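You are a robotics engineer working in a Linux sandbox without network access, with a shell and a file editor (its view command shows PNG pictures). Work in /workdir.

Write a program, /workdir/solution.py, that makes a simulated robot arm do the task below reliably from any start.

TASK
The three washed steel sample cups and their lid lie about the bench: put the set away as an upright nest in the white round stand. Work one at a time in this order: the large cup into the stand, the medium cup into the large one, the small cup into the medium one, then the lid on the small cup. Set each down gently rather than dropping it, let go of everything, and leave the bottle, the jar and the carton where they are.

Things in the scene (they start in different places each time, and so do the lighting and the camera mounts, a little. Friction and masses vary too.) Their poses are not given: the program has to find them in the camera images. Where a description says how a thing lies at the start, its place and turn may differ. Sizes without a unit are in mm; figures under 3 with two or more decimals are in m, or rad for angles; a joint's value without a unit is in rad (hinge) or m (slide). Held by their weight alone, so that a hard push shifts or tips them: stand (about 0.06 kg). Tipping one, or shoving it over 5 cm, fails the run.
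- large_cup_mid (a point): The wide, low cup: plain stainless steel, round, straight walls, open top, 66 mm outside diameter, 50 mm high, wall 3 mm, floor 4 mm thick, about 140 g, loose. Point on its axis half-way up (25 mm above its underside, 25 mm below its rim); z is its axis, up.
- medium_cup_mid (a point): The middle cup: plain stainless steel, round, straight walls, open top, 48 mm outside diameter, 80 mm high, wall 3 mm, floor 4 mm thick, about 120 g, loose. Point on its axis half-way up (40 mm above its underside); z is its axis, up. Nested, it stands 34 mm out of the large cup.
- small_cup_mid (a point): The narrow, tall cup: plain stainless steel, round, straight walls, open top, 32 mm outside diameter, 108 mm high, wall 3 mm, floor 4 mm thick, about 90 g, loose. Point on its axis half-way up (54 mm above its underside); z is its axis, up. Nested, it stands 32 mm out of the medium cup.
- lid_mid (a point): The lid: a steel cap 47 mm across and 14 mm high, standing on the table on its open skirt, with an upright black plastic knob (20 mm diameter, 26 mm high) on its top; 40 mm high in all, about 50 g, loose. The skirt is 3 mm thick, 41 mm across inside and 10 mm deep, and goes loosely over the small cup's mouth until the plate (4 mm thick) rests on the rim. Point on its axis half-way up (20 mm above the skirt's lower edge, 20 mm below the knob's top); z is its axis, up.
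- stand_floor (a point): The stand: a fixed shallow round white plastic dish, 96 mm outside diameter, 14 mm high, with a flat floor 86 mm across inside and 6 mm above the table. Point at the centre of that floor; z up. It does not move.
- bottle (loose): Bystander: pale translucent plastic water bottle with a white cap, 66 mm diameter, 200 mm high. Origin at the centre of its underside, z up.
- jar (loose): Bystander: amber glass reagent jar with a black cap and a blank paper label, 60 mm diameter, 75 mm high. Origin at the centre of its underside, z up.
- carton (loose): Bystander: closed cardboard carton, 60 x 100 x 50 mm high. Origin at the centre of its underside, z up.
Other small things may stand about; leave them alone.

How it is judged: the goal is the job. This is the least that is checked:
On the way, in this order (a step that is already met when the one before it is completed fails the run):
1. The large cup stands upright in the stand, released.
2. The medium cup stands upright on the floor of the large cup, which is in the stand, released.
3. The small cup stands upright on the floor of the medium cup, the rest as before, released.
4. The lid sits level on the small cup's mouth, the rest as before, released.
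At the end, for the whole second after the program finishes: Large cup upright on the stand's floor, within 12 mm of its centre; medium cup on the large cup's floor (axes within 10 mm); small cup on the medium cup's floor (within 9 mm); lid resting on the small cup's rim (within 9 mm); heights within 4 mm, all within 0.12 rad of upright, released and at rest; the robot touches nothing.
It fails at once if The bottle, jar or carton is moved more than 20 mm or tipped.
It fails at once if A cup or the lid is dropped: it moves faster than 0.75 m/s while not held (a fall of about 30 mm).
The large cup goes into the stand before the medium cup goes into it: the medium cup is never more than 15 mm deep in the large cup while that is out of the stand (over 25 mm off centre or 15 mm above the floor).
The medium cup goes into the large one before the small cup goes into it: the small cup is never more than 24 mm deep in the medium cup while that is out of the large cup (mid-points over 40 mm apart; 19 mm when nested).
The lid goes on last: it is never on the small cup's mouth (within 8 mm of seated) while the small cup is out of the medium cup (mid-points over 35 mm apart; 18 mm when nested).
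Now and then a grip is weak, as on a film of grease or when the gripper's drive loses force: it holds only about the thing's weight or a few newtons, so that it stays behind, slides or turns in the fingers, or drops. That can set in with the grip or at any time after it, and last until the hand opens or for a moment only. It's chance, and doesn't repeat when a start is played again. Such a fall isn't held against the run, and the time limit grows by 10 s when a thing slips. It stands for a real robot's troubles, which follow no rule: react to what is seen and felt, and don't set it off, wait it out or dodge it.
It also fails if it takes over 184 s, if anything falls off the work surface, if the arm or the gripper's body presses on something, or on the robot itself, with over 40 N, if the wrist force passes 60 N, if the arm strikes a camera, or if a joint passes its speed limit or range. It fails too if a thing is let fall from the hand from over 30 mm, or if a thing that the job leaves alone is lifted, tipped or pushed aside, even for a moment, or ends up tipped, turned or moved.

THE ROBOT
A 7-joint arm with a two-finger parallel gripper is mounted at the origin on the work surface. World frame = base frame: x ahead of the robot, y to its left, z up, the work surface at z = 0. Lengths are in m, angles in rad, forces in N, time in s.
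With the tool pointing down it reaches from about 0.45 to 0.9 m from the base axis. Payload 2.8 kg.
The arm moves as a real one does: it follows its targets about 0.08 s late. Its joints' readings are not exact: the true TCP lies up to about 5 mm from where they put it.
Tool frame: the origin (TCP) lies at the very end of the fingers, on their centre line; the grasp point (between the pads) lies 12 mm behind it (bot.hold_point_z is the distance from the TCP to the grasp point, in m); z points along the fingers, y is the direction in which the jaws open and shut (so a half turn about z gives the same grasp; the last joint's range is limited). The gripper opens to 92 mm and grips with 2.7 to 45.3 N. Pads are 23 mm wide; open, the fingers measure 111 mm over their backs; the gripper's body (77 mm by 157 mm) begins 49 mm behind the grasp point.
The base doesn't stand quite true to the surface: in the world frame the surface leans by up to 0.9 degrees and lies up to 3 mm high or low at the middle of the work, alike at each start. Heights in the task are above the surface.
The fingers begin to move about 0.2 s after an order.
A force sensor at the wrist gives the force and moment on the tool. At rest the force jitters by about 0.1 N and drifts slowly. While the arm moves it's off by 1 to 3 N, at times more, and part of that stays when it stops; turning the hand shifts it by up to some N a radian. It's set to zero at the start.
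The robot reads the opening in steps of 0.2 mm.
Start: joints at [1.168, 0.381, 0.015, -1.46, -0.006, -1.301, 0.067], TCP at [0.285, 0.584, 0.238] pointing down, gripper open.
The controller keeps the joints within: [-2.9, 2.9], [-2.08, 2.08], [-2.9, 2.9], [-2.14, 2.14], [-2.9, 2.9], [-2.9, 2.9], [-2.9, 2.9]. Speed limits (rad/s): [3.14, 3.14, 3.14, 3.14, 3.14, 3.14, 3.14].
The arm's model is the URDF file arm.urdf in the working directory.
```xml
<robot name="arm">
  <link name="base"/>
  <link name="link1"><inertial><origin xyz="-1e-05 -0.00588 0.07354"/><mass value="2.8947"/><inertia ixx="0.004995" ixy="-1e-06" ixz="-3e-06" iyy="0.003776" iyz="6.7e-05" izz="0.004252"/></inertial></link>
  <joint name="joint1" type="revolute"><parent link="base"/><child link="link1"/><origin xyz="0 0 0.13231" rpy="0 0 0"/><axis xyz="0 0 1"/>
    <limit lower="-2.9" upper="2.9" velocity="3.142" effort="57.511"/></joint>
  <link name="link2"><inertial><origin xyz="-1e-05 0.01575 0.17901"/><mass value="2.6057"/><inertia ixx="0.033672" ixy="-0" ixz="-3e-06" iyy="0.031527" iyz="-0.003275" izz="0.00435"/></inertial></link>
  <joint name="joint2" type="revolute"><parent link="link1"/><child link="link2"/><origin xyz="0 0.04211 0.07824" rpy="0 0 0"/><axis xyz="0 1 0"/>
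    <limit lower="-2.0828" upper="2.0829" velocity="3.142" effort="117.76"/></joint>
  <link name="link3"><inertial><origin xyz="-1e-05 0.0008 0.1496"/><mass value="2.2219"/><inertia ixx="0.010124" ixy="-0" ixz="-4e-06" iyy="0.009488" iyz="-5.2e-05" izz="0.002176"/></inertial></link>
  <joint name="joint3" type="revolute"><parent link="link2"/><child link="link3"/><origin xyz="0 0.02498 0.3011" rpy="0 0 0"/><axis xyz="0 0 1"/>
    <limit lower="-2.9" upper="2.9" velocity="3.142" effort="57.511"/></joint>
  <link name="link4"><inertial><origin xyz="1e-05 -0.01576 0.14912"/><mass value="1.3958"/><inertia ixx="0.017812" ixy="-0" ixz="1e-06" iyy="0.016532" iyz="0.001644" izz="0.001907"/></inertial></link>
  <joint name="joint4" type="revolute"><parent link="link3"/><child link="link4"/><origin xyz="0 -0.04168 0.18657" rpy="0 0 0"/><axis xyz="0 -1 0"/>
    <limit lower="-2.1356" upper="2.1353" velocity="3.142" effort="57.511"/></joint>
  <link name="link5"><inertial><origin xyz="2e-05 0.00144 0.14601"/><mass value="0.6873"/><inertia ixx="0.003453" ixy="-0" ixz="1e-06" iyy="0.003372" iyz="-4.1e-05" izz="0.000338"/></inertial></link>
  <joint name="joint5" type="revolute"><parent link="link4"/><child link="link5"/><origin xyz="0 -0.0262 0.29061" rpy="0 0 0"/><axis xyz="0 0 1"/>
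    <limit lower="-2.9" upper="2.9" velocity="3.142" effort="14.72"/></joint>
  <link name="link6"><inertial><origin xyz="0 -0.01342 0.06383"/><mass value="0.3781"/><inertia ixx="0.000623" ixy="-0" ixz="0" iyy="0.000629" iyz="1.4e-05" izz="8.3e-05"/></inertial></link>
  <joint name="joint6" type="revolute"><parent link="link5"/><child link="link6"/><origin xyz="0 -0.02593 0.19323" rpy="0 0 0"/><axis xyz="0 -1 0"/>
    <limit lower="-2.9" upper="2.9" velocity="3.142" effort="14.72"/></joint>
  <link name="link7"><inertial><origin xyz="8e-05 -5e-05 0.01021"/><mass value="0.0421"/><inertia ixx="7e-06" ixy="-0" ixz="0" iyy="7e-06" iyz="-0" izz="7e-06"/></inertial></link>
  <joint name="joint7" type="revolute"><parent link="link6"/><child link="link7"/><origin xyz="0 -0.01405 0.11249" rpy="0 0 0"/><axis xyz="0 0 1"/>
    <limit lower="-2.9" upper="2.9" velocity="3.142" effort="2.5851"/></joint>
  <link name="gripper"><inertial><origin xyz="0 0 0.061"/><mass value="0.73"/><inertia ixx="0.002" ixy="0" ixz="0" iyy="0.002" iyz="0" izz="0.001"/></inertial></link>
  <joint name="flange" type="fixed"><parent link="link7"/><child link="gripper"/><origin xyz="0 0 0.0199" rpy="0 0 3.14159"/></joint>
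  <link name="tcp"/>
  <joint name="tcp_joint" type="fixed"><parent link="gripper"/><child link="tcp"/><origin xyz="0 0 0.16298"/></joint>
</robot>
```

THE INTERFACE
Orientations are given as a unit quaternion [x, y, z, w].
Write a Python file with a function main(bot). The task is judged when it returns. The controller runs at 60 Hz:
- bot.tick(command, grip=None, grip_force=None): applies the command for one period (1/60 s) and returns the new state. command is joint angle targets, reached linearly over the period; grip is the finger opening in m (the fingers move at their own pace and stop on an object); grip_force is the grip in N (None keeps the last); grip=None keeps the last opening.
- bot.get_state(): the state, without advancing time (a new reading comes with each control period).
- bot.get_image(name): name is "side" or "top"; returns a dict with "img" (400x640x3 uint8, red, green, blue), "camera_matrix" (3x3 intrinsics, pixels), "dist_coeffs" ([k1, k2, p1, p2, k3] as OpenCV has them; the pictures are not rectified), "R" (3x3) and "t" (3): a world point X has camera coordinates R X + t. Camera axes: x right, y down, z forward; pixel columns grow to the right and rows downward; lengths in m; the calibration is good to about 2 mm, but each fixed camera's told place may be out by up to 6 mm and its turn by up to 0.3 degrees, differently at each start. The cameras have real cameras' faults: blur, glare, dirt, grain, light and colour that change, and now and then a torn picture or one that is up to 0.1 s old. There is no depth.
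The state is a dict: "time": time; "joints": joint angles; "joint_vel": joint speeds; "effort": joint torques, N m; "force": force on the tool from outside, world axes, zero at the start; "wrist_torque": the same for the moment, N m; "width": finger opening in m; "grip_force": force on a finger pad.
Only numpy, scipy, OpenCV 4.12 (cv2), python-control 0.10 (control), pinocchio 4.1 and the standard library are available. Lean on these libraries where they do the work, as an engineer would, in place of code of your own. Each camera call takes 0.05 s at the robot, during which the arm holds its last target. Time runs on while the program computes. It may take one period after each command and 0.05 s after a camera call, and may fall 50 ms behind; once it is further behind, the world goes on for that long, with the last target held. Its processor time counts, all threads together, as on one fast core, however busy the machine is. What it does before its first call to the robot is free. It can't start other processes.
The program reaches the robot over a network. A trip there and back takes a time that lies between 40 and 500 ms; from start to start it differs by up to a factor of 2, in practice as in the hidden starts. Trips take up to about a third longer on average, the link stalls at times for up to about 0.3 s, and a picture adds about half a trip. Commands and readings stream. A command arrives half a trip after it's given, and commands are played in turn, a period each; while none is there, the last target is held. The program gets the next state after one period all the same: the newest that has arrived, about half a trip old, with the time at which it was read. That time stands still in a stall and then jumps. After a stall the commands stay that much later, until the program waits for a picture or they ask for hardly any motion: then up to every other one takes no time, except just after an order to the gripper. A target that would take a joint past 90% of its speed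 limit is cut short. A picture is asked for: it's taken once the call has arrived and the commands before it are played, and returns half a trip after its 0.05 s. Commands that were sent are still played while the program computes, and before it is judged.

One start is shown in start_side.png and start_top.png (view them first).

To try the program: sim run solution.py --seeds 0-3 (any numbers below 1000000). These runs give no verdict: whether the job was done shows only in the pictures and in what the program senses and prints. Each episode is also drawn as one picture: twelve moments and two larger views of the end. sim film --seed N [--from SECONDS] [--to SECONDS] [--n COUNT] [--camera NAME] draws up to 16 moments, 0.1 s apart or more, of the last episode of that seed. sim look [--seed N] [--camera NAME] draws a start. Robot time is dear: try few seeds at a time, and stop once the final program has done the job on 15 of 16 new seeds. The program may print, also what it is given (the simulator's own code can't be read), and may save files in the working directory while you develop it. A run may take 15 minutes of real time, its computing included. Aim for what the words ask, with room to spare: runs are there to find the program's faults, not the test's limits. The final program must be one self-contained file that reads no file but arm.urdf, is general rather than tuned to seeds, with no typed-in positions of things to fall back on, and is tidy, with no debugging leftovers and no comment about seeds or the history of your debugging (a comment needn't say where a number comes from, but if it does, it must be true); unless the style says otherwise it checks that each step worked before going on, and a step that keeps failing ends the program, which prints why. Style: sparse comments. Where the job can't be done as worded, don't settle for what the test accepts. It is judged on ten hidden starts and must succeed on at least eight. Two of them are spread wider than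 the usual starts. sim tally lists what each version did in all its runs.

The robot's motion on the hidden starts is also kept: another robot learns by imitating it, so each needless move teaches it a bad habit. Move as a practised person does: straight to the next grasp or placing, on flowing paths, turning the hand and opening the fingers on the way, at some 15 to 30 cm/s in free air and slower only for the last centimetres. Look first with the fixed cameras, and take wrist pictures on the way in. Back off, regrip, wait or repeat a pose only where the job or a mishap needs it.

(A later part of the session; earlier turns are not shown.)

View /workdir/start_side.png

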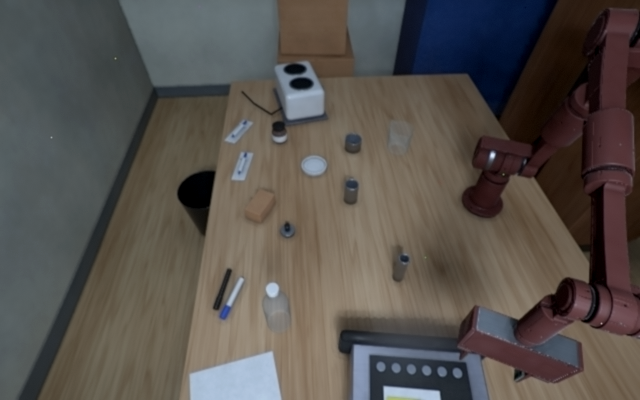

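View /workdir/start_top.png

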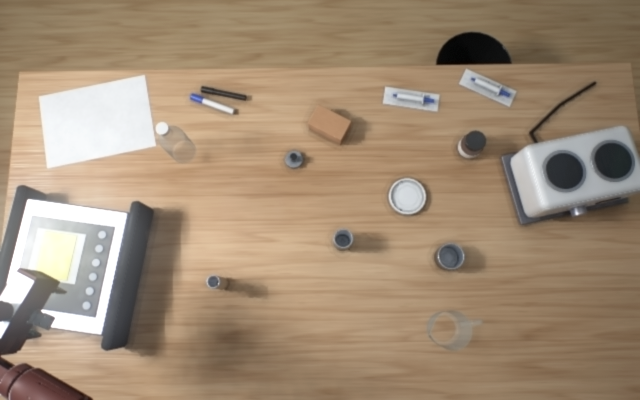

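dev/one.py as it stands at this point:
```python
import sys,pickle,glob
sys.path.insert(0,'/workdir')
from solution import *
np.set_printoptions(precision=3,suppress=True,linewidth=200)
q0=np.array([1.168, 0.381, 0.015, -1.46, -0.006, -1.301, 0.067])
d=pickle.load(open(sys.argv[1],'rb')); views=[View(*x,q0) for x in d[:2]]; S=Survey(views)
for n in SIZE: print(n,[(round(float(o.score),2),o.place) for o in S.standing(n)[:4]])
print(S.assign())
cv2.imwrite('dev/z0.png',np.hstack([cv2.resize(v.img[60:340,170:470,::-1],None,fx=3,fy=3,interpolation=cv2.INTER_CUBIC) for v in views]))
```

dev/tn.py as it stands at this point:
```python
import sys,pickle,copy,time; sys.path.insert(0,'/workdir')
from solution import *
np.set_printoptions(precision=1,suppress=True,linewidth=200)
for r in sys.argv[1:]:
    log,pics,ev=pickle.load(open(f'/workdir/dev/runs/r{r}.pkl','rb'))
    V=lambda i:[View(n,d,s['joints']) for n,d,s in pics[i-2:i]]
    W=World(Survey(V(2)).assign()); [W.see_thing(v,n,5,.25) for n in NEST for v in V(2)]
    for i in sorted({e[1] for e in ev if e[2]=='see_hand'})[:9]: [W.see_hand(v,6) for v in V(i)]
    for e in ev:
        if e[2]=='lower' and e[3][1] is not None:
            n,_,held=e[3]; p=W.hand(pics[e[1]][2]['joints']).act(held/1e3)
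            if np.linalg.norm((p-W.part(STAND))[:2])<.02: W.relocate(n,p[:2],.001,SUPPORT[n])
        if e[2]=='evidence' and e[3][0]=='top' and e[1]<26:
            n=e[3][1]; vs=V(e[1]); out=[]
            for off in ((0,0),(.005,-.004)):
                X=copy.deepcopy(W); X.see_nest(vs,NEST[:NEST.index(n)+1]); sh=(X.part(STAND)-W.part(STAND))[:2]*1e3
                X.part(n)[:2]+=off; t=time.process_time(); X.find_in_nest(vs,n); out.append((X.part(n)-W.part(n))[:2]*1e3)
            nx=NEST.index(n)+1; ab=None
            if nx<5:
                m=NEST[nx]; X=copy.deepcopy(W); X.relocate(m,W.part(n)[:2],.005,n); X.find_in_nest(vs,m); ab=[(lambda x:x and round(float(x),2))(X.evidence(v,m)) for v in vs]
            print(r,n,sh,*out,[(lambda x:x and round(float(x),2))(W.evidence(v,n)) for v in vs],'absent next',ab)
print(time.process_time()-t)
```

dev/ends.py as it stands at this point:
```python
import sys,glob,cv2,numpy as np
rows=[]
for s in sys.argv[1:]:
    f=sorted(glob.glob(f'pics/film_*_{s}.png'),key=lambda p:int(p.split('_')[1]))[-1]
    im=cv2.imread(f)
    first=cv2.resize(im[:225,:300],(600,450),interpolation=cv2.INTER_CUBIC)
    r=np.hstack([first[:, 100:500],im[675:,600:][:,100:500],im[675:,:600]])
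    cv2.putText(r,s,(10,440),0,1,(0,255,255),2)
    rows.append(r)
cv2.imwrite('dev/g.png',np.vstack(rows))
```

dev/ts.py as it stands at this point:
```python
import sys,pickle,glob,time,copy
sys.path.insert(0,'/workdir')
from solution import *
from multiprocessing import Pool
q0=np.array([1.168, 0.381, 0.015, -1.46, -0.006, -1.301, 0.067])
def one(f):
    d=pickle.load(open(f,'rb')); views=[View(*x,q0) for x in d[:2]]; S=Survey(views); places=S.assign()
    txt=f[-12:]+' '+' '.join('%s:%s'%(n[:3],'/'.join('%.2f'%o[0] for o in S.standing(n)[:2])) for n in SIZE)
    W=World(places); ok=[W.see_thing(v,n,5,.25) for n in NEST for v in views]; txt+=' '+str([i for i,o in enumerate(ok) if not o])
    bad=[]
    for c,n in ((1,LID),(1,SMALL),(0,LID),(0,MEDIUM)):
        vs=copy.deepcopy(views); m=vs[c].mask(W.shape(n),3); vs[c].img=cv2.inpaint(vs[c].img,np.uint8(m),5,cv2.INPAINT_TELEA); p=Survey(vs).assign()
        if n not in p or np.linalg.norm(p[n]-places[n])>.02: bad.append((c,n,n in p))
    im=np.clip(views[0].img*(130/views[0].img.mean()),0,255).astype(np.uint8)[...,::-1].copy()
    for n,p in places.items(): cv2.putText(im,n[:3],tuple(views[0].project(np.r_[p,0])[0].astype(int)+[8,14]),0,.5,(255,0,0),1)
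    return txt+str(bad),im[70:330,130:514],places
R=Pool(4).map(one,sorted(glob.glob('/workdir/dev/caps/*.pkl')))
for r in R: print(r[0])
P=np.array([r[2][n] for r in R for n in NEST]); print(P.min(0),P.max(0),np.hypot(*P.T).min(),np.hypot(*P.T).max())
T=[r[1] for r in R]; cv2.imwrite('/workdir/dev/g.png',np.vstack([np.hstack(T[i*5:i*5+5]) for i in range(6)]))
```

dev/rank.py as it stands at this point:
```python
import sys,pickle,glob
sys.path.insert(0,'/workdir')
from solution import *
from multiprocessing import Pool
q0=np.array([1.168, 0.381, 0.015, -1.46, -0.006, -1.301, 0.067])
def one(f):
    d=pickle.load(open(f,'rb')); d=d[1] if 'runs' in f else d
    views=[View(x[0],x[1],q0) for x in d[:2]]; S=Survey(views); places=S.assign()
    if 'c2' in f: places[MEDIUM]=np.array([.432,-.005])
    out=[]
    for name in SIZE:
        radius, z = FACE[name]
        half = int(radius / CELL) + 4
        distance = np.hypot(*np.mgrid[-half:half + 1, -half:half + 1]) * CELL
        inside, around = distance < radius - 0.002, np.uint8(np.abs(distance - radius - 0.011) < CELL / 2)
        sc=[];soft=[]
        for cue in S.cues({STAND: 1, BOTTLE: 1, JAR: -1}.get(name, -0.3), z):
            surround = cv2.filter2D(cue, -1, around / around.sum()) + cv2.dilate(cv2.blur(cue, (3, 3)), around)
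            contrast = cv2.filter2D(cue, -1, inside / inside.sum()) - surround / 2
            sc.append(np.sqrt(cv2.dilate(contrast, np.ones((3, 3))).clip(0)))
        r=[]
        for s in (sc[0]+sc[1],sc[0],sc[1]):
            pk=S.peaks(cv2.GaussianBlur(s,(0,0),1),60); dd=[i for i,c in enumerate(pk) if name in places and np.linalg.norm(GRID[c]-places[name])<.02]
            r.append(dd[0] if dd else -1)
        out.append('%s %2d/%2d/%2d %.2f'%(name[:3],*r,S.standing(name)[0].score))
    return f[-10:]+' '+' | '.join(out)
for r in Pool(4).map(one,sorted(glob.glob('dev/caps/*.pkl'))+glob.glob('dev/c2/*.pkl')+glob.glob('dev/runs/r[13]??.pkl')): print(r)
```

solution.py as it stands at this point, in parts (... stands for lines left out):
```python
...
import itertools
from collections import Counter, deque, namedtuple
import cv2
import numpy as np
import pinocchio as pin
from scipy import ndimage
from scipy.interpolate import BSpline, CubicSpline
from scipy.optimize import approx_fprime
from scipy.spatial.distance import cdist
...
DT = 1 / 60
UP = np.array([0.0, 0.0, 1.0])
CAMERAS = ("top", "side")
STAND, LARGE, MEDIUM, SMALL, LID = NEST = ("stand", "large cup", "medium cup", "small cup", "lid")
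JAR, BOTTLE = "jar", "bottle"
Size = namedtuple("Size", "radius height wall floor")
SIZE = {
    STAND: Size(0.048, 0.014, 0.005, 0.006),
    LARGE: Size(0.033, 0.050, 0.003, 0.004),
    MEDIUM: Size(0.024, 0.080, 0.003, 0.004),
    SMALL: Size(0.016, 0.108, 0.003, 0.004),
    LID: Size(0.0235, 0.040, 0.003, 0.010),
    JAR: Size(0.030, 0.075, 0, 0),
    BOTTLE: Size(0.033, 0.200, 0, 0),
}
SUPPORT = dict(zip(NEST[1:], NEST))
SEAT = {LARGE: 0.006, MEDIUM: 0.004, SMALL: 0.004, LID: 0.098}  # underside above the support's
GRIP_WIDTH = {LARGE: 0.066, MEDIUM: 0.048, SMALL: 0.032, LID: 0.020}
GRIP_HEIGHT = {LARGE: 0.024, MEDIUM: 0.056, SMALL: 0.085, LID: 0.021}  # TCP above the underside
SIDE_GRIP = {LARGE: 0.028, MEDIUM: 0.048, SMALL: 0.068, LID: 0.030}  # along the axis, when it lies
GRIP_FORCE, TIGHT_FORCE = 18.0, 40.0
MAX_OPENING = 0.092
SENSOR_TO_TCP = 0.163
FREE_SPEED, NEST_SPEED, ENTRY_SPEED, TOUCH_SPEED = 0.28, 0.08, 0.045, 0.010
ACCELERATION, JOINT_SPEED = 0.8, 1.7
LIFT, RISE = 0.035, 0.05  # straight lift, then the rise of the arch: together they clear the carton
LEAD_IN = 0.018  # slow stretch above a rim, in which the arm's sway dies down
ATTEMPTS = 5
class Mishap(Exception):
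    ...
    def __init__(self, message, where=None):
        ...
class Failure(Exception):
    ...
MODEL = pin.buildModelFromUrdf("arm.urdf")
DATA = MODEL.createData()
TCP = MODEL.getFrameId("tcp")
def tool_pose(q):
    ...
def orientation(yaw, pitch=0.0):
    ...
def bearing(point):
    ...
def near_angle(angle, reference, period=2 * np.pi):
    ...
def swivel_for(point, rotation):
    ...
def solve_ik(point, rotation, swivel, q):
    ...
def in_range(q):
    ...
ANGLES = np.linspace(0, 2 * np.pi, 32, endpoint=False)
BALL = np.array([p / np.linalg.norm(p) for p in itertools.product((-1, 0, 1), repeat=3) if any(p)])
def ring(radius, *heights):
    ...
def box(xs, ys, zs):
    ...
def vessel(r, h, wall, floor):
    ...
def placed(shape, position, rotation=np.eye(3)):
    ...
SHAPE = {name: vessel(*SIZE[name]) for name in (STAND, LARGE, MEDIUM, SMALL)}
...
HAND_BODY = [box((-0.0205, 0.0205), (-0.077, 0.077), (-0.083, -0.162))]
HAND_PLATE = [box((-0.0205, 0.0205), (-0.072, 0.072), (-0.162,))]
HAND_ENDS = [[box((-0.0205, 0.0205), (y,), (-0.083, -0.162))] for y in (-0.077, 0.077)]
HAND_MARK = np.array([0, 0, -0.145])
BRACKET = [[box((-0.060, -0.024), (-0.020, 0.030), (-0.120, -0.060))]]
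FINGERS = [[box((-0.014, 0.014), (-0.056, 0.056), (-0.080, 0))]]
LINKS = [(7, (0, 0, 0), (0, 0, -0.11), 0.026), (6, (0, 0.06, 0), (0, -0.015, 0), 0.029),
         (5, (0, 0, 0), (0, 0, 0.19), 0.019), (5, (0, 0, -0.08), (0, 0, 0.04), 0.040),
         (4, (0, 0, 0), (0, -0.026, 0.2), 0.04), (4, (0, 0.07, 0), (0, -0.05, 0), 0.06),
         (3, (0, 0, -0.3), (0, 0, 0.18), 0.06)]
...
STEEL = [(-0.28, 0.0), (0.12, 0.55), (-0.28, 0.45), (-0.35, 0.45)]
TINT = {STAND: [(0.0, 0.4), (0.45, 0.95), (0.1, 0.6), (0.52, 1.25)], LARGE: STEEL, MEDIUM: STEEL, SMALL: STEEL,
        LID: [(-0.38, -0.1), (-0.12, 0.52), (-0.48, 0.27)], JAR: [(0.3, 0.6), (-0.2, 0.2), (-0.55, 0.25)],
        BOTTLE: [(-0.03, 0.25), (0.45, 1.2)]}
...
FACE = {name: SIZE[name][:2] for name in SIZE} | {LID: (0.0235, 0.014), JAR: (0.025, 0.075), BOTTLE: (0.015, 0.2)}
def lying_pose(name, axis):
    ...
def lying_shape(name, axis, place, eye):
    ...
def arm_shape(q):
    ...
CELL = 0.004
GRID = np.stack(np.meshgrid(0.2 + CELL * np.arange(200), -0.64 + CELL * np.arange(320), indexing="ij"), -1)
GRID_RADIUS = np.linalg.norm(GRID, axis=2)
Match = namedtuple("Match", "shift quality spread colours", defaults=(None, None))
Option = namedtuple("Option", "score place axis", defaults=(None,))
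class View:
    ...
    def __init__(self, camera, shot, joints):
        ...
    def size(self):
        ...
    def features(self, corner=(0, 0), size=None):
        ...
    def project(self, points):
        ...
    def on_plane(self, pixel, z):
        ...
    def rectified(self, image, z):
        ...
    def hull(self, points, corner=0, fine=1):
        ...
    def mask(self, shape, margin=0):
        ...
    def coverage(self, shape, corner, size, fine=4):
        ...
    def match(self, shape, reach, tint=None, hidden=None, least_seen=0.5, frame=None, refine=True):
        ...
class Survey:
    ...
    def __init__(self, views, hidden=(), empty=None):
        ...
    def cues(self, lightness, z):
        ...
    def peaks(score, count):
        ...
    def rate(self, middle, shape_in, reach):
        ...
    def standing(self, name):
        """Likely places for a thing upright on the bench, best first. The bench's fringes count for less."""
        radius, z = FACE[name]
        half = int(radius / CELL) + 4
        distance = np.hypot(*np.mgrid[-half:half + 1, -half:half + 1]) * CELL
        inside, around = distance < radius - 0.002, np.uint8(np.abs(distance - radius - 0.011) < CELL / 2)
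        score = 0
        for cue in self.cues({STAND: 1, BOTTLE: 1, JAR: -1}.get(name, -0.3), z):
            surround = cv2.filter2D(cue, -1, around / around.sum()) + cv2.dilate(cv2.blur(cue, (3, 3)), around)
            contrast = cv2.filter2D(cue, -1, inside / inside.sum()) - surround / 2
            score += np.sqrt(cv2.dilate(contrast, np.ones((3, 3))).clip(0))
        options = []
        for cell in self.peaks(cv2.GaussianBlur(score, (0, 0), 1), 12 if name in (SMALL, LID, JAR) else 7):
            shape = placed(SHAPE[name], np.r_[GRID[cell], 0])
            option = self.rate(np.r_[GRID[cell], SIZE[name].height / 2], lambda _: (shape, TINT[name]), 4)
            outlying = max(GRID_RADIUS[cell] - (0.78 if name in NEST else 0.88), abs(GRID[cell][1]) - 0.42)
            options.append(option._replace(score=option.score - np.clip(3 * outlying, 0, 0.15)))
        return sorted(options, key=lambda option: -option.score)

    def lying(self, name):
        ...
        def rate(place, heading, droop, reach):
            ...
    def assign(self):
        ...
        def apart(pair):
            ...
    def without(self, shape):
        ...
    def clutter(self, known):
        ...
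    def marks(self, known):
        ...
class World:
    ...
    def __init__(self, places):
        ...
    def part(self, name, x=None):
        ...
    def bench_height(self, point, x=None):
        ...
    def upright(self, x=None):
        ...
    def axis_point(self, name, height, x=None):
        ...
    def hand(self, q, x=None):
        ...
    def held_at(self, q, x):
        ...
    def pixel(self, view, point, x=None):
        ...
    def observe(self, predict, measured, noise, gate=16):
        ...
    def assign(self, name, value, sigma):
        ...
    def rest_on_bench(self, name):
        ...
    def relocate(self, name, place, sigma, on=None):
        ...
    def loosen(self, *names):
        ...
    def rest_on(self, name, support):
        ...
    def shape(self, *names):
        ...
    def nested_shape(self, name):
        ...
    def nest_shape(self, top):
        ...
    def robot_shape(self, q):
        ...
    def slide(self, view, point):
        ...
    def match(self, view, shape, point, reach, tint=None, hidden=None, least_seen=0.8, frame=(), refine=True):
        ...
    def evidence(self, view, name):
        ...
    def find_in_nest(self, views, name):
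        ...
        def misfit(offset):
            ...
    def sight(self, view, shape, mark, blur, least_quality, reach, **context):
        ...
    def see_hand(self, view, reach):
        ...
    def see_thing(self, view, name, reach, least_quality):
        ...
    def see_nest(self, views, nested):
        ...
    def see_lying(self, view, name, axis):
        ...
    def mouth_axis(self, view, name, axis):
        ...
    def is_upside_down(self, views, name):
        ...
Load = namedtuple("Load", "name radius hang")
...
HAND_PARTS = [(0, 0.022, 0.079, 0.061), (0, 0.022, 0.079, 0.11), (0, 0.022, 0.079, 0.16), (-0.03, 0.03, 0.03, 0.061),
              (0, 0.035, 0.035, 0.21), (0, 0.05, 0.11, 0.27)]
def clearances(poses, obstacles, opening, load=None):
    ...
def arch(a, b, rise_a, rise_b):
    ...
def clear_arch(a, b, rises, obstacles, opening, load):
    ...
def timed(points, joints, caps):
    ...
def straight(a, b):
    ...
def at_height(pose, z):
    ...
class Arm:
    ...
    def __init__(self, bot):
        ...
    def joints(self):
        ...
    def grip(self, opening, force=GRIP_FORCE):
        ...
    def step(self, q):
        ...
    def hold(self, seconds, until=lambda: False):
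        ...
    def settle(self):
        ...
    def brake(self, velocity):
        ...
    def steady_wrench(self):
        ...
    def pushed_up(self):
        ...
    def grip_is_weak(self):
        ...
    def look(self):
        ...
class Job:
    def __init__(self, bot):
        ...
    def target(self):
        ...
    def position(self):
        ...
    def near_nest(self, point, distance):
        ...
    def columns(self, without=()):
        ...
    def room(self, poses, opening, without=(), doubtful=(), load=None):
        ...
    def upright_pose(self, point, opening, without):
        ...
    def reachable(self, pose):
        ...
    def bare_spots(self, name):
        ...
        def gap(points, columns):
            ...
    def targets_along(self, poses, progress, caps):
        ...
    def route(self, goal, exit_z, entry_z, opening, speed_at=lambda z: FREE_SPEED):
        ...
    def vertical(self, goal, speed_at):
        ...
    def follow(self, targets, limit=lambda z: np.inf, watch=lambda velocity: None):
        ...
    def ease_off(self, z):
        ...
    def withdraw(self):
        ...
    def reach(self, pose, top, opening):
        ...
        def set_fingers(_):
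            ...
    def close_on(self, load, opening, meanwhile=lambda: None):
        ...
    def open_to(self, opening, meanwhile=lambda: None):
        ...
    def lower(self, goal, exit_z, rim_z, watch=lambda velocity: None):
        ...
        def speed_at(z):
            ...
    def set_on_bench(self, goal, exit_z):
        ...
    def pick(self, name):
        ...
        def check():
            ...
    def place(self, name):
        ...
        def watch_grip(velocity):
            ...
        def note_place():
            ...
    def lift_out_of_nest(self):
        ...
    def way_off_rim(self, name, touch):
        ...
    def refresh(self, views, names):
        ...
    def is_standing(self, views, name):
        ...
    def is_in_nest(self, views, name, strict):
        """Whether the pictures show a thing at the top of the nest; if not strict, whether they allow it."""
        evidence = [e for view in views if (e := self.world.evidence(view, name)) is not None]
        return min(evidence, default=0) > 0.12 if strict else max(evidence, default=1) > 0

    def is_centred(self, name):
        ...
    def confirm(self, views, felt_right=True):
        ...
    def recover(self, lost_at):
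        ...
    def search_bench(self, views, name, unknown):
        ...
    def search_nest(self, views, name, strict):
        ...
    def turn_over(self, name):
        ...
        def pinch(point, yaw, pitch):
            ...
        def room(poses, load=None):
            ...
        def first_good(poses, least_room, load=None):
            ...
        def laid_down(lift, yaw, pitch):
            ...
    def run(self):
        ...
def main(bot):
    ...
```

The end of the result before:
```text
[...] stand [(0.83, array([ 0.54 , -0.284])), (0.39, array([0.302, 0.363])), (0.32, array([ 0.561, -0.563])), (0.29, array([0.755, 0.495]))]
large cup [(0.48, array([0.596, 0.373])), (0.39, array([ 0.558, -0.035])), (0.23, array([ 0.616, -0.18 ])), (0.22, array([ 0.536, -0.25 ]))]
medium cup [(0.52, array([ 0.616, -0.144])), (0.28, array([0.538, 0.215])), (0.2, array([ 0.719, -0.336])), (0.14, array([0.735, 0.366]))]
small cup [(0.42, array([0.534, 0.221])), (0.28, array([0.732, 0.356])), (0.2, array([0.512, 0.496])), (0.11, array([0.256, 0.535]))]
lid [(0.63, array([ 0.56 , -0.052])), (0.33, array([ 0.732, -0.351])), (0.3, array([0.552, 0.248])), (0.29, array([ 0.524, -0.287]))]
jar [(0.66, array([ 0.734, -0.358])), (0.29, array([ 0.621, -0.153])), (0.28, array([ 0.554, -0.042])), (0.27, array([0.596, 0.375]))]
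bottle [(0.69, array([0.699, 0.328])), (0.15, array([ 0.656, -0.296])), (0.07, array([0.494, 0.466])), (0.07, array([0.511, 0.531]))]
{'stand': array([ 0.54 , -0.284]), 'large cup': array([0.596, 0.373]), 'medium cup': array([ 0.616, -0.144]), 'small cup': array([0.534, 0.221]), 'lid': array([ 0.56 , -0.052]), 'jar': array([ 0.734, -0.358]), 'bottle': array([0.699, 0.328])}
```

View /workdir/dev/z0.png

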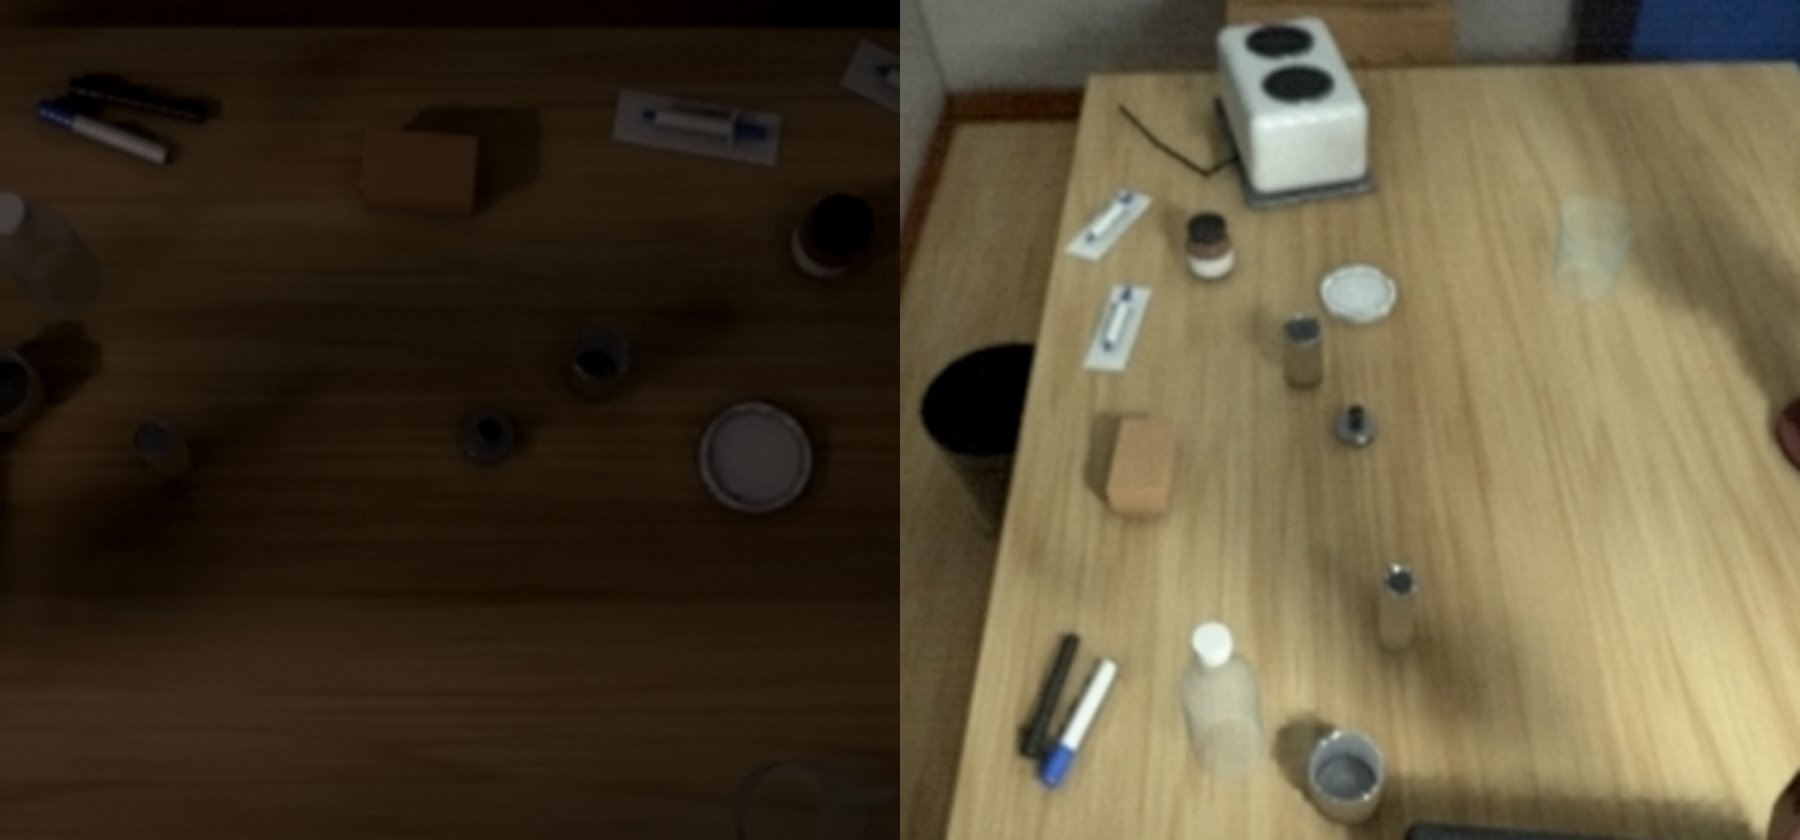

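```bash
cd /workdir && export OMP_NUM_THREADS=1 OPENBLAS_NUM_THREADS=1; cp solution.py dev/v_before.py; python - <<'E'
s=open('solution.py').read()
a="12 if name in (SMALL, LID, JAR) else 7"
assert s.count(a)==1
open('solution.py','w').write(s.replace(a,"{STAND: 6, BOTTLE: 6, SMALL: 28}.get(name, 18)"))
E
cat > dev/marg.py <<'E'
import sys,pickle,glob,time
sys.path.insert(0,'/workdir')
from solution import *
from multiprocessing import Pool
q0=np.array([1.168, 0.381, 0.015, -1.46, -0.006, -1.301, 0.067])
def one(f):
    d=pickle.load(open(f,'rb')); d=d[1] if 'runs' in f else d
    t=time.process_time(); views=[View(x[0],x[1],q0) for x in d[:2]]; S=Survey(views); places=S.assign(); t=time.process_time()-t
    out=[]
    for n in SIZE:
        o=S.standing(n); k=[i for i,x in enumerate(o) if n in places and np.allclose(x.place,places[n])]
        free=[x.score for x in o if all(np.linalg.norm(x.place-p)>.8*(SIZE[n].radius+SIZE[m].radius) for m,p in places.items())]
        out.append('%s %s %.2f/%.2f'%(n[:3],k[:1],o[k[0]].score if k else 0,max(free,default=0)))
    return f[-10:]+' %.2fs '%t+' | '.join(out)
for r in Pool(4).map(one,sorted(glob.glob('dev/caps/*.pkl'))+glob.glob('dev/c2/*.pkl')+glob.glob('dev/runs/r[13]??.pkl')): print(r)
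E
python dev/marg.py; python dev/one.py dev/c2/*.pkl | tail -1; python dev/tn.py 317 307 101 102 103 100 104
```

```text
375623.pkl 1.02s sta [0] 0.86/0.31 | lar [0] 0.72/0.19 | med [0] 0.73/0.30 | sma [0] 0.65/0.28 | lid [0] 0.74/0.33 | jar [0] 0.73/0.26 | bot [0] 0.71/0.20
392516.pkl 0.93s sta [0] 0.85/0.36 | lar [0] 0.72/0.18 | med [0] 0.65/0.32 | sma [0] 0.55/0.25 | lid [0] 0.76/0.29 | jar [0] 0.70/0.22 | bot [0] 0.68/0.25
412234.pkl 0.92s sta [0] 0.84/0.40 | lar [0] 0.60/0.21 | med [0] 0.54/0.33 | sma [0] 0.49/0.40 | lid [0] 0.69/0.30 | jar [0] 0.58/0.32 | bot [0] 0.66/0.10
421263.pkl 0.93s sta [0] 0.88/0.35 | lar [0] 0.71/0.18 | med [0] 0.67/0.23 | sma [0] 0.49/0.26 | lid [0] 0.74/0.27 | jar [0] 0.74/0.23 | bot [0] 0.64/0.06
425522.pkl 0.90s sta [0] 0.89/0.33 | lar [0] 0.73/0.22 | med [0] 0.72/0.30 | sma [0] 0.66/0.39 | lid [0] 0.79/0.44 | jar [0] 0.69/0.24 | bot [0] 0.72/0.07
434113.pkl 0.88s sta [0] 0.88/0.35 | lar [0] 0.78/0.24 | med [0] 0.72/0.30 | sma [0] 0.56/0.32 | lid [0] 0.75/0.31 | jar [0] 0.74/0.32 | bot [0] 0.74/0.13
436682.pkl 0.85s sta [0] 0.84/0.22 | lar [0] 0.58/0.26 | med [0] 0.59/0.28 | sma [0] 0.57/0.25 | lid [0] 0.73/0.30 | jar [0] 0.70/0.17 | bot [0] 0.52/0.11
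476914.pkl 0.86s sta [0] 0.85/0.42 | lar [0] 0.59/0.23 | med [0] 0.63/0.31 | sma [0] 0.59/0.33 | lid [0] 0.66/0.34 | jar [0] 0.63/0.21 | bot [0] 0.74/0.15
532538.pkl 0.87s sta [0] 0.88/0.36 | lar [0] 0.72/0.20 | med [0] 0.71/0.31 | sma [0] 0.67/0.36 | lid [0] 0.75/0.36 | jar [0] 0.75/0.26 | bot [0] 0.67/0.16
554550.pkl 0.88s sta [0] 0.89/0.33 | lar [0] 0.75/0.25 | med [0] 0.71/0.30 | sma [0] 0.67/0.37 | lid [0] 0.77/0.33 | jar [0] 0.64/0.20 | bot [0] 0.74/0.07
561986.pkl 0.89s sta [0] 0.84/0.32 | lar [0] 0.62/0.22 | med [0] 0.62/0.28 | sma [0] 0.60/0.23 | lid [0] 0.61/0.28 | jar [0] 0.69/0.25 | bot [0] 0.76/0.17
562565.pkl 0.87s sta [0] 0.84/0.41 | lar [0] 0.60/0.25 | med [0] 0.60/0.33 | sma [0] 0.45/0.28 | lid [0] 0.80/0.32 | jar [0] 0.78/0.20 | bot [0] 0.67/0.20
566660.pkl 0.84s sta [0] 0.84/0.40 | lar [0] 0.64/0.25 | med [0] 0.52/0.28 | sma [0] 0.52/0.30 | lid [0] 0.67/0.30 | jar [0] 0.74/0.09 | bot [0] 0.51/0.22
575207.pkl 0.85s sta [0] 0.89/0.39 | lar [0] 0.68/0.22 | med [0] 0.71/0.32 | sma [0] 0.51/0.35 | lid [0] 0.73/0.45 | jar [0] 0.71/0.21 | bot [0] 0.77/0.06
605624.pkl 0.89s sta [0] 0.83/0.27 | lar [0] 0.71/0.15 | med [0] 0.69/0.26 | sma [0] 0.66/0.25 | lid [0] 0.73/0.34 | jar [0] 0.72/0.23 | bot [0] 0.52/0.12
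622761.pkl 0.97s sta [0] 0.89/0.33 | lar [0] 0.64/0.14 | med [0] 0.72/0.26 | sma [0] 0.65/0.35 | lid [0] 0.74/0.26 | jar [0] 0.67/0.33 | bot [0] 0.71/0.16
635710.pkl 0.86s sta [0] 0.83/0.43 | lar [0] 0.66/0.16 | med [0] 0.61/0.28 | sma [0] 0.52/0.27 | lid [0] 0.65/0.31 | jar [0] 0.73/0.28 | bot [0] 0.67/0.13
637245.pkl 0.88s sta [0] 0.89/0.33 | lar [0] 0.69/0.24 | med [0] 0.69/0.31 | sma [0] 0.64/0.34 | lid [0] 0.77/0.34 | jar [0] 0.68/0.30 | bot [0] 0.72/0.21
640500.pkl 0.92s sta [0] 0.84/0.34 | lar [0] 0.48/0.16 | med [0] 0.62/0.15 | sma [0] 0.56/0.23 | lid [0] 0.70/0.29 | jar [0] 0.70/0.16 | bot [0] 0.72/0.15
642906.pkl 0.88s sta [0] 0.89/0.38 | lar [0] 0.61/0.25 | med [0] 0.60/0.30 | sma [0] 0.56/0.35 | lid [0] 0.60/0.28 | jar [0] 0.74/0.20 | bot [0] 0.76/0.24
646857.pkl 0.89s sta [0] 0.89/0.40 | lar [0] 0.67/0.21 | med [0] 0.61/0.28 | sma [0] 0.58/0.36 | lid [0] 0.71/0.29 | jar [0] 0.67/0.26 | bot [0] 0.76/0.10
650581.pkl 0.90s sta [0] 0.89/0.34 | lar [0] 0.70/0.22 | med [0] 0.65/0.29 | sma [0] 0.59/0.33 | lid [0] 0.71/0.30 | jar [0] 0.74/0.22 | bot [0] 0.78/0.27
658307.pkl 0.87s sta [0] 0.88/0.34 | lar [0] 0.72/0.23 | med [0] 0.61/0.34 | sma [0] 0.65/0.29 | lid [0] 0.77/0.31 | jar [0] 0.73/0.25 | bot [0] 0.68/0.22
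696296.pkl 0.88s sta [0] 0.91/0.32 | lar [0] 0.71/0.21 | med [0] 0.73/0.30 | sma [0] 0.65/0.23 | lid [0] 0.69/0.32 | jar [0] 0.80/0.25 | bot [0] 0.77/0.12
705127.pkl 0.91s sta [0] 0.88/0.43 | lar [0] 0.70/0.18 | med [0] 0.61/0.34 | sma [0] 0.50/0.24 | lid [0] 0.77/0.32 | jar [0] 0.71/0.23 | bot [0] 0.68/0.21
708425.pkl 0.89s sta [0] 0.86/0.31 | lar [0] 0.52/0.16 | med [0] 0.54/0.28 | sma [0] 0.51/0.40 | lid [0] 0.67/0.27 | jar [0] 0.48/0.20 | bot [0] 0.62/0.18
709386.pkl 0.85s sta [0] 0.89/0.36 | lar [0] 0.65/0.19 | med [0] 0.62/0.33 | sma [0] 0.55/0.35 | lid [0] 0.72/0.30 | jar [0] 0.69/0.21 | bot [0] 0.72/0.18
736982.pkl 0.90s sta [0] 0.87/0.39 | lar [0] 0.70/0.20 | med [0] 0.69/0.32 | sma [0] 0.67/0.37 | lid [0] 0.75/0.30 | jar [0] 0.78/0.27 | bot [0] 0.80/0.09
762580.pkl 0.91s sta [0] 0.81/0.31 | lar [0] 0.55/0.25 | med [0] 0.54/0.28 | sma [0] 0.55/0.27 | lid [0] 0.64/0.27 | jar [0] 0.70/0.25 | bot [0] 0.66/0.14
867079.pkl 0.95s sta [0] 0.87/0.31 | lar [0] 0.70/0.17 | med [0] 0.63/0.31 | sma [0] 0.62/0.25 | lid [0] 0.68/0.30 | jar [0] 0.77/0.13 | bot [0] 0.70/0.22
515284.pkl 0.93s sta [0] 0.83/0.32 | lar [0] 0.72/0.18 | med [0] 0.60/0.33 | sma [0] 0.61/0.33 | lid [0] 0.80/0.32 | jar [0] 0.65/0.19 | bot [0] 0.67/0.15
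s/r100.pkl 0.99s sta [0] 0.90/0.32 | lar [0] 0.68/0.26 | med [0] 0.60/0.29 | sma [0] 0.55/0.25 | lid [0] 0.73/0.27 | jar [0] 0.66/0.16 | bot [0] 0.44/0.17
s/r105.pkl 0.96s sta [0] 0.86/0.36 | lar [0] 0.69/0.24 | med [0] 0.73/0.30 | sma [0] 0.52/0.31 | lid [0] 0.78/0.39 | jar [0] 0.78/0.31 | bot [0] 0.54/0.10
s/r317.pkl 0.89s sta [0] 0.83/0.39 | lar [0] 0.48/0.22 | med [0] 0.52/0.25 | sma [0] 0.42/0.28 | lid [0] 0.63/0.30 | jar [0] 0.66/0.24 | bot [0] 0.69/0.15
s/r102.pkl 0.93s sta [0] 0.90/0.32 | lar [0] 0.73/0.22 | med [0] 0.72/0.29 | sma [0] 0.57/0.30 | lid [0] 0.73/0.37 | jar [0] 0.68/0.32 | bot [0] 0.64/0.19
s/r307.pkl 0.92s sta [0] 0.88/0.37 | lar [0] 0.75/0.21 | med [0] 0.67/0.28 | sma [0] 0.65/0.32 | lid [0] 0.75/0.33 | jar [0] 0.77/0.24 | bot [0] 0.72/0.18
s/r103.pkl 0.97s sta [0] 0.81/0.41 | lar [0] 0.65/0.25 | med [0] 0.51/0.30 | sma [0] 0.45/0.30 | lid [0] 0.52/0.33 | jar [0] 0.65/0.26 | bot [0] 0.62/0.19
s/r101.pkl 0.87s sta [0] 0.90/0.36 | lar [0] 0.73/0.28 | med [0] 0.73/0.31 | sma [0] 0.67/0.31 | lid [0] 0.81/0.33 | jar [0] 0.74/0.26 | bot [0] 0.77/0.04
s/r104.pkl 0.89s sta [0] 0.85/0.43 | lar [0] 0.74/0.20 | med [0] 0.62/0.29 | sma [0] 0.58/0.30 | lid [0] 0.75/0.33 | jar [0] 0.72/0.25 | bot [0] 0.57/0.04
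{'stand': array([ 0.407, -0.151]), 'large cup': array([0.707, 0.122]), 'medium cup': array([ 0.431, -0.002]), 'small cup': array([ 0.564, -0.219]), 'lid': array([0.414, 0.207]), 'jar': array([ 0.718, -0.406]), 'bottle': array([0.697, 0.332])}
317 large cup [0. 0.] [ 0.  -0.7] [ 4. -4.] [0.33, None] absent next [0.01, -0.14]
317 medium cup [0. 0.] [-0.4 -0.4] [ 4. -4.] [0.35, 0.59] absent next [-0.08, 0.07]
317 small cup [0. 0.] [-0.3  0.4] [ 3.7 -2.8] [0.21, None] absent next [-0.03, None]
317 lid [0. 0.] [ 0. -1.] [ 4.  -4.5] [0.03, 0.21] absent next None
307 large cup [0. 0.] [-0.2  0. ] [ 3.8 -3.3] [None, 0.74] absent next [None, -0.15]
307 medium cup [0. 0.] [-0.2 -0.2] [ 3.8 -3.5] [0.68, 0.53] absent next [-0.13, -0.16]
307 small cup [0. 0.] [0.2 0.2] [ 4.2 -2.9] [0.08, 0.58] absent next [-0.57, -0.53]
307 lid [0. 0.] [ 0.2 -0.3] [ 4.1 -3.5] [None, 0.92] absent next None
101 large cup [0. 0.] [ 0.4 -0.6] [ 4.5 -4. ] [0.52, 1.04] absent next [-0.06, -0.19]
101 medium cup [0. 0.] [-0.2 -0.3] [ 4.  -3.5] [0.33, 1.05] absent next [-0.18, 0.1]
101 small cup [0. 0.] [-0.1 -0.4] [ 3.9 -3.4] [0.21, 0.87] absent next [-0.33, -0.47]
101 lid [0. 0.] [-0.5 -0.9] [ 3.7 -4. ] [0.36, 0.6] absent next None
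102 large cup [0. 0.] [0.3 0. ] [ 4.3 -3.3] [0.44, 0.75] absent next [0.14, -0.24]
102 medium cup [0. 0.] [-0.1 -0.4] [ 3.9 -3.6] [0.59, 0.53] absent next [-0.06, 0.17]
102 small cup [0. 0.] [-0.2 -0.2] [ 4.  -3.3] [0.26, 0.43] absent next [-0.73, -0.23]
102 lid [0. 0.] [-0.2 -0.3] [ 4.  -3.8] [None, 0.58] absent next None
103 large cup [0. 0.] [0.7 0.5] [ 4.6 -2.6] [0.53, 0.6] absent next [-0.22, -0.01]
103 medium cup [0. 0.] [0. 0.] [ 4.1 -3.3] [0.72, 0.23] absent next [-0.42, 0.08]
103 small cup [0. 0.] [ 0.2 -0.5] [ 4.1 -3.6] [0.43, 0.31] absent next [-0.39, -0.33]
103 lid [0. 0.] [0.  0.2] [ 4.1 -3.1] [None, 0.34] absent next None
100 large cup [0. 0.] [0. 0.] [ 4.1 -3.3] [0.42, 0.61] absent next [0.09, None]
100 large cup [0. 0.] [0. 0.] [ 4.1 -3.3] [0.42, 0.7] absent next [0.18, None]
100 medium cup [0. 0.] [ 0.2 -0.2] [ 4.1 -3.3] [0.78, 0.34] absent next [-0.2, 0.15]
100 medium cup [0. 0.] [ 0.2 -0.2] [ 4.3 -3.3] [0.59, 0.43] absent next [-0.25, 0.17]
104 large cup [0. 0.] [-0.4 -0.4] [ 3.7 -3.6] [0.29, 0.53] absent next [0.06, None]
104 large cup [0. 0.] [-0.4 -0.4] [ 3.7 -3.6] [0.28, 0.75] absent next [0.17, None]
104 medium cup [0. 0.] [-0.1 -0.4] [ 3.7 -3.6] [0.57, 0.64] absent next [0.15, 0.08]
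104 small cup [0. 0.] [-0.2 -0.2] [ 3.8 -3.5] [None, 0.48] absent next [None, -0.43]
0.9716459400000019
```

```bash
cd /workdir && export OMP_NUM_THREADS=1 OPENBLAS_NUM_THREADS=1; python - <<'E'
s=open('solution.py').read()
def rep(a,b):
    global s
    assert s.count(a)==1,a
    s=s.replace(a,b)
rep('''        evidence = [e for view in views if (e := self.world.evidence(view, name)) is not None]
        return min(evidence, default=0) > 0.12 if strict else max(evidence, default=1) > 0
''','''        neutral = -0.15 if name == LID else 0
        evidence = [e - neutral for view in views if (e := self.world.evidence(view, name)) is not None]
        return np.mean(evidence or [0]) > 0.19 if strict else max(evidence, default=1) > 0
''')
open('solution.py','w').write(s)
E
python -m pyflakes solution.py; awk 'length>120' solution.py; grep -n "SMALL: 28" solution.py; cat dev/tl.py | head -30; md5sum solution.py; sim run solution.py --seeds 314; sim run solution.py --seeds 320-323; python dev/ends.py 320 321 322 323
```

View /workdir/dev/g.png

```text
369:        for cell in self.peaks(cv2.GaussianBlur(score, (0, 0), 1), {STAND: 6, BOTTLE: 6, SMALL: 28}.get(name, 18)):
import sys,pickle,time; sys.path.insert(0,'/workdir')
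from solution import *
np.set_printoptions(precision=2,suppress=True,linewidth=200)
V=lambda pics,i:[View(n,d,s['joints']) for n,d,s in pics[i:i+2]]
for s in (4,):
    log,pics,W=pickle.load(open(f'/workdir/dev/data/drop{s}.pkl','rb'))
    S0=Survey(V(pics,0)); W0=World(S0.assign()); empty=S0.without(W0.shape(*NEST)+W0.robot_shape(pics[0][2]['joints']))
    vs=V(pics,len(pics)-2); S=Survey(vs,W.robot_shape(vs[0].joints)+W.shape(STAND),empty)
    for n in NEST[1:]:
        t=time.process_time(); a=S.standing(n); b=S.lying(n)
        print(s,n,[(round(float(o.score),2),o.place) for o in a[:2]],[(round(float(o.score),2),o.place,o.axis) for o in b[:2]],time.process_time()-t)
        if b[0].score>a[0].score:
            W.relocate(n,b[0].place,.012); print([W.see_lying(v,n,b[0].axis) for v in vs],W.mouth_axis(vs,n,b[0].axis))
            for v in vs:
                sh,ti=lying_shape(n,b[0].axis,W.part(n),v.eye); m=W.match(v,sh,W.part(n),2,ti); print(m.shift,m.quality,m.colours[[0,3,4,5,6],:2].ravel())
# nest present/absent scores
for r in (0,1):
    log,pics,ev=pickle.load(open(f'/workdir/dev/runs/r{r}.pkl','rb'))
    S0=Survey(V(pics,0)); W=World(S0.assign())
    for n in NEST:
        for v in S0.views: W.see_thing(v,n,5,.25)
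    for n in NEST[1:]: W.relocate(n,W.part(STAND)[:2],.003,SUPPORT[n])
    for k,i in enumerate((4,8,12,16,20)):
        if i>=len(pics): break
        vs=V(pics,i); out=[]
        for j in (k,k+1):
            if 0<j<5:
                n=NEST[j]; out.append((n,j==k,[(lambda e:e and round(float(e),2))(W.evidence(v,n)) for v in vs]))
        print(r,out)
4ffc3bd485ef68adc9bff1e021b1cf08  solution.py
seed 314: ran (35.05 s, 0.44 s of it while the program computed)
  peaks (forces smoothed over 0.04 s; joint_speed as a share of its limit): {'wrist_N': 11.82, 'joint_speed': 0.53}
  printed:
    The set is put away.
seed 314 drawn, picture: /workdir/pics/film_85_314.png
1 run
seed 320: ran (34.32 s, 0.78 s of it while the program computed)
  peaks (forces smoothed over 0.04 s; joint_speed as a share of its limit): {'wrist_N': 12.79, 'joint_speed': 0.2}
  printed:
    The set is put away.
seed 321: ran (34.03 s, 0.47 s of it while the program computed)
  peaks (forces smoothed over 0.04 s; joint_speed as a share of its limit): {'wrist_N': 11.5, 'joint_speed': 0.19}
  printed:
    The set is put away.
seed 322: ran (33.7 s, 0.62 s of it while the program computed)
  peaks (forces smoothed over 0.04 s; joint_speed as a share of its limit): {'wrist_N': 9.2, 'joint_speed': 0.22}
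  printed:
    The set is put away.
seed 323: ran (36.9 s, 0.57 s of it while the program computed)
  peaks (forces smoothed over 0.04 s; joint_speed as a share of its limit): {'wrist_N': 11.57, 'joint_speed': 0.49}
  printed:
    Mishap: the grip on the small cup went weak.
    The set is put away.
seed 320 drawn, picture: /workdir/pics/film_89_320.png
seed 321 drawn, picture: /workdir/pics/film_89_321.png
seed 322 drawn, picture: /workdir/pics/film_89_322.png
seed 323 drawn, picture: /workdir/pics/film_89_323.png
4 run
```

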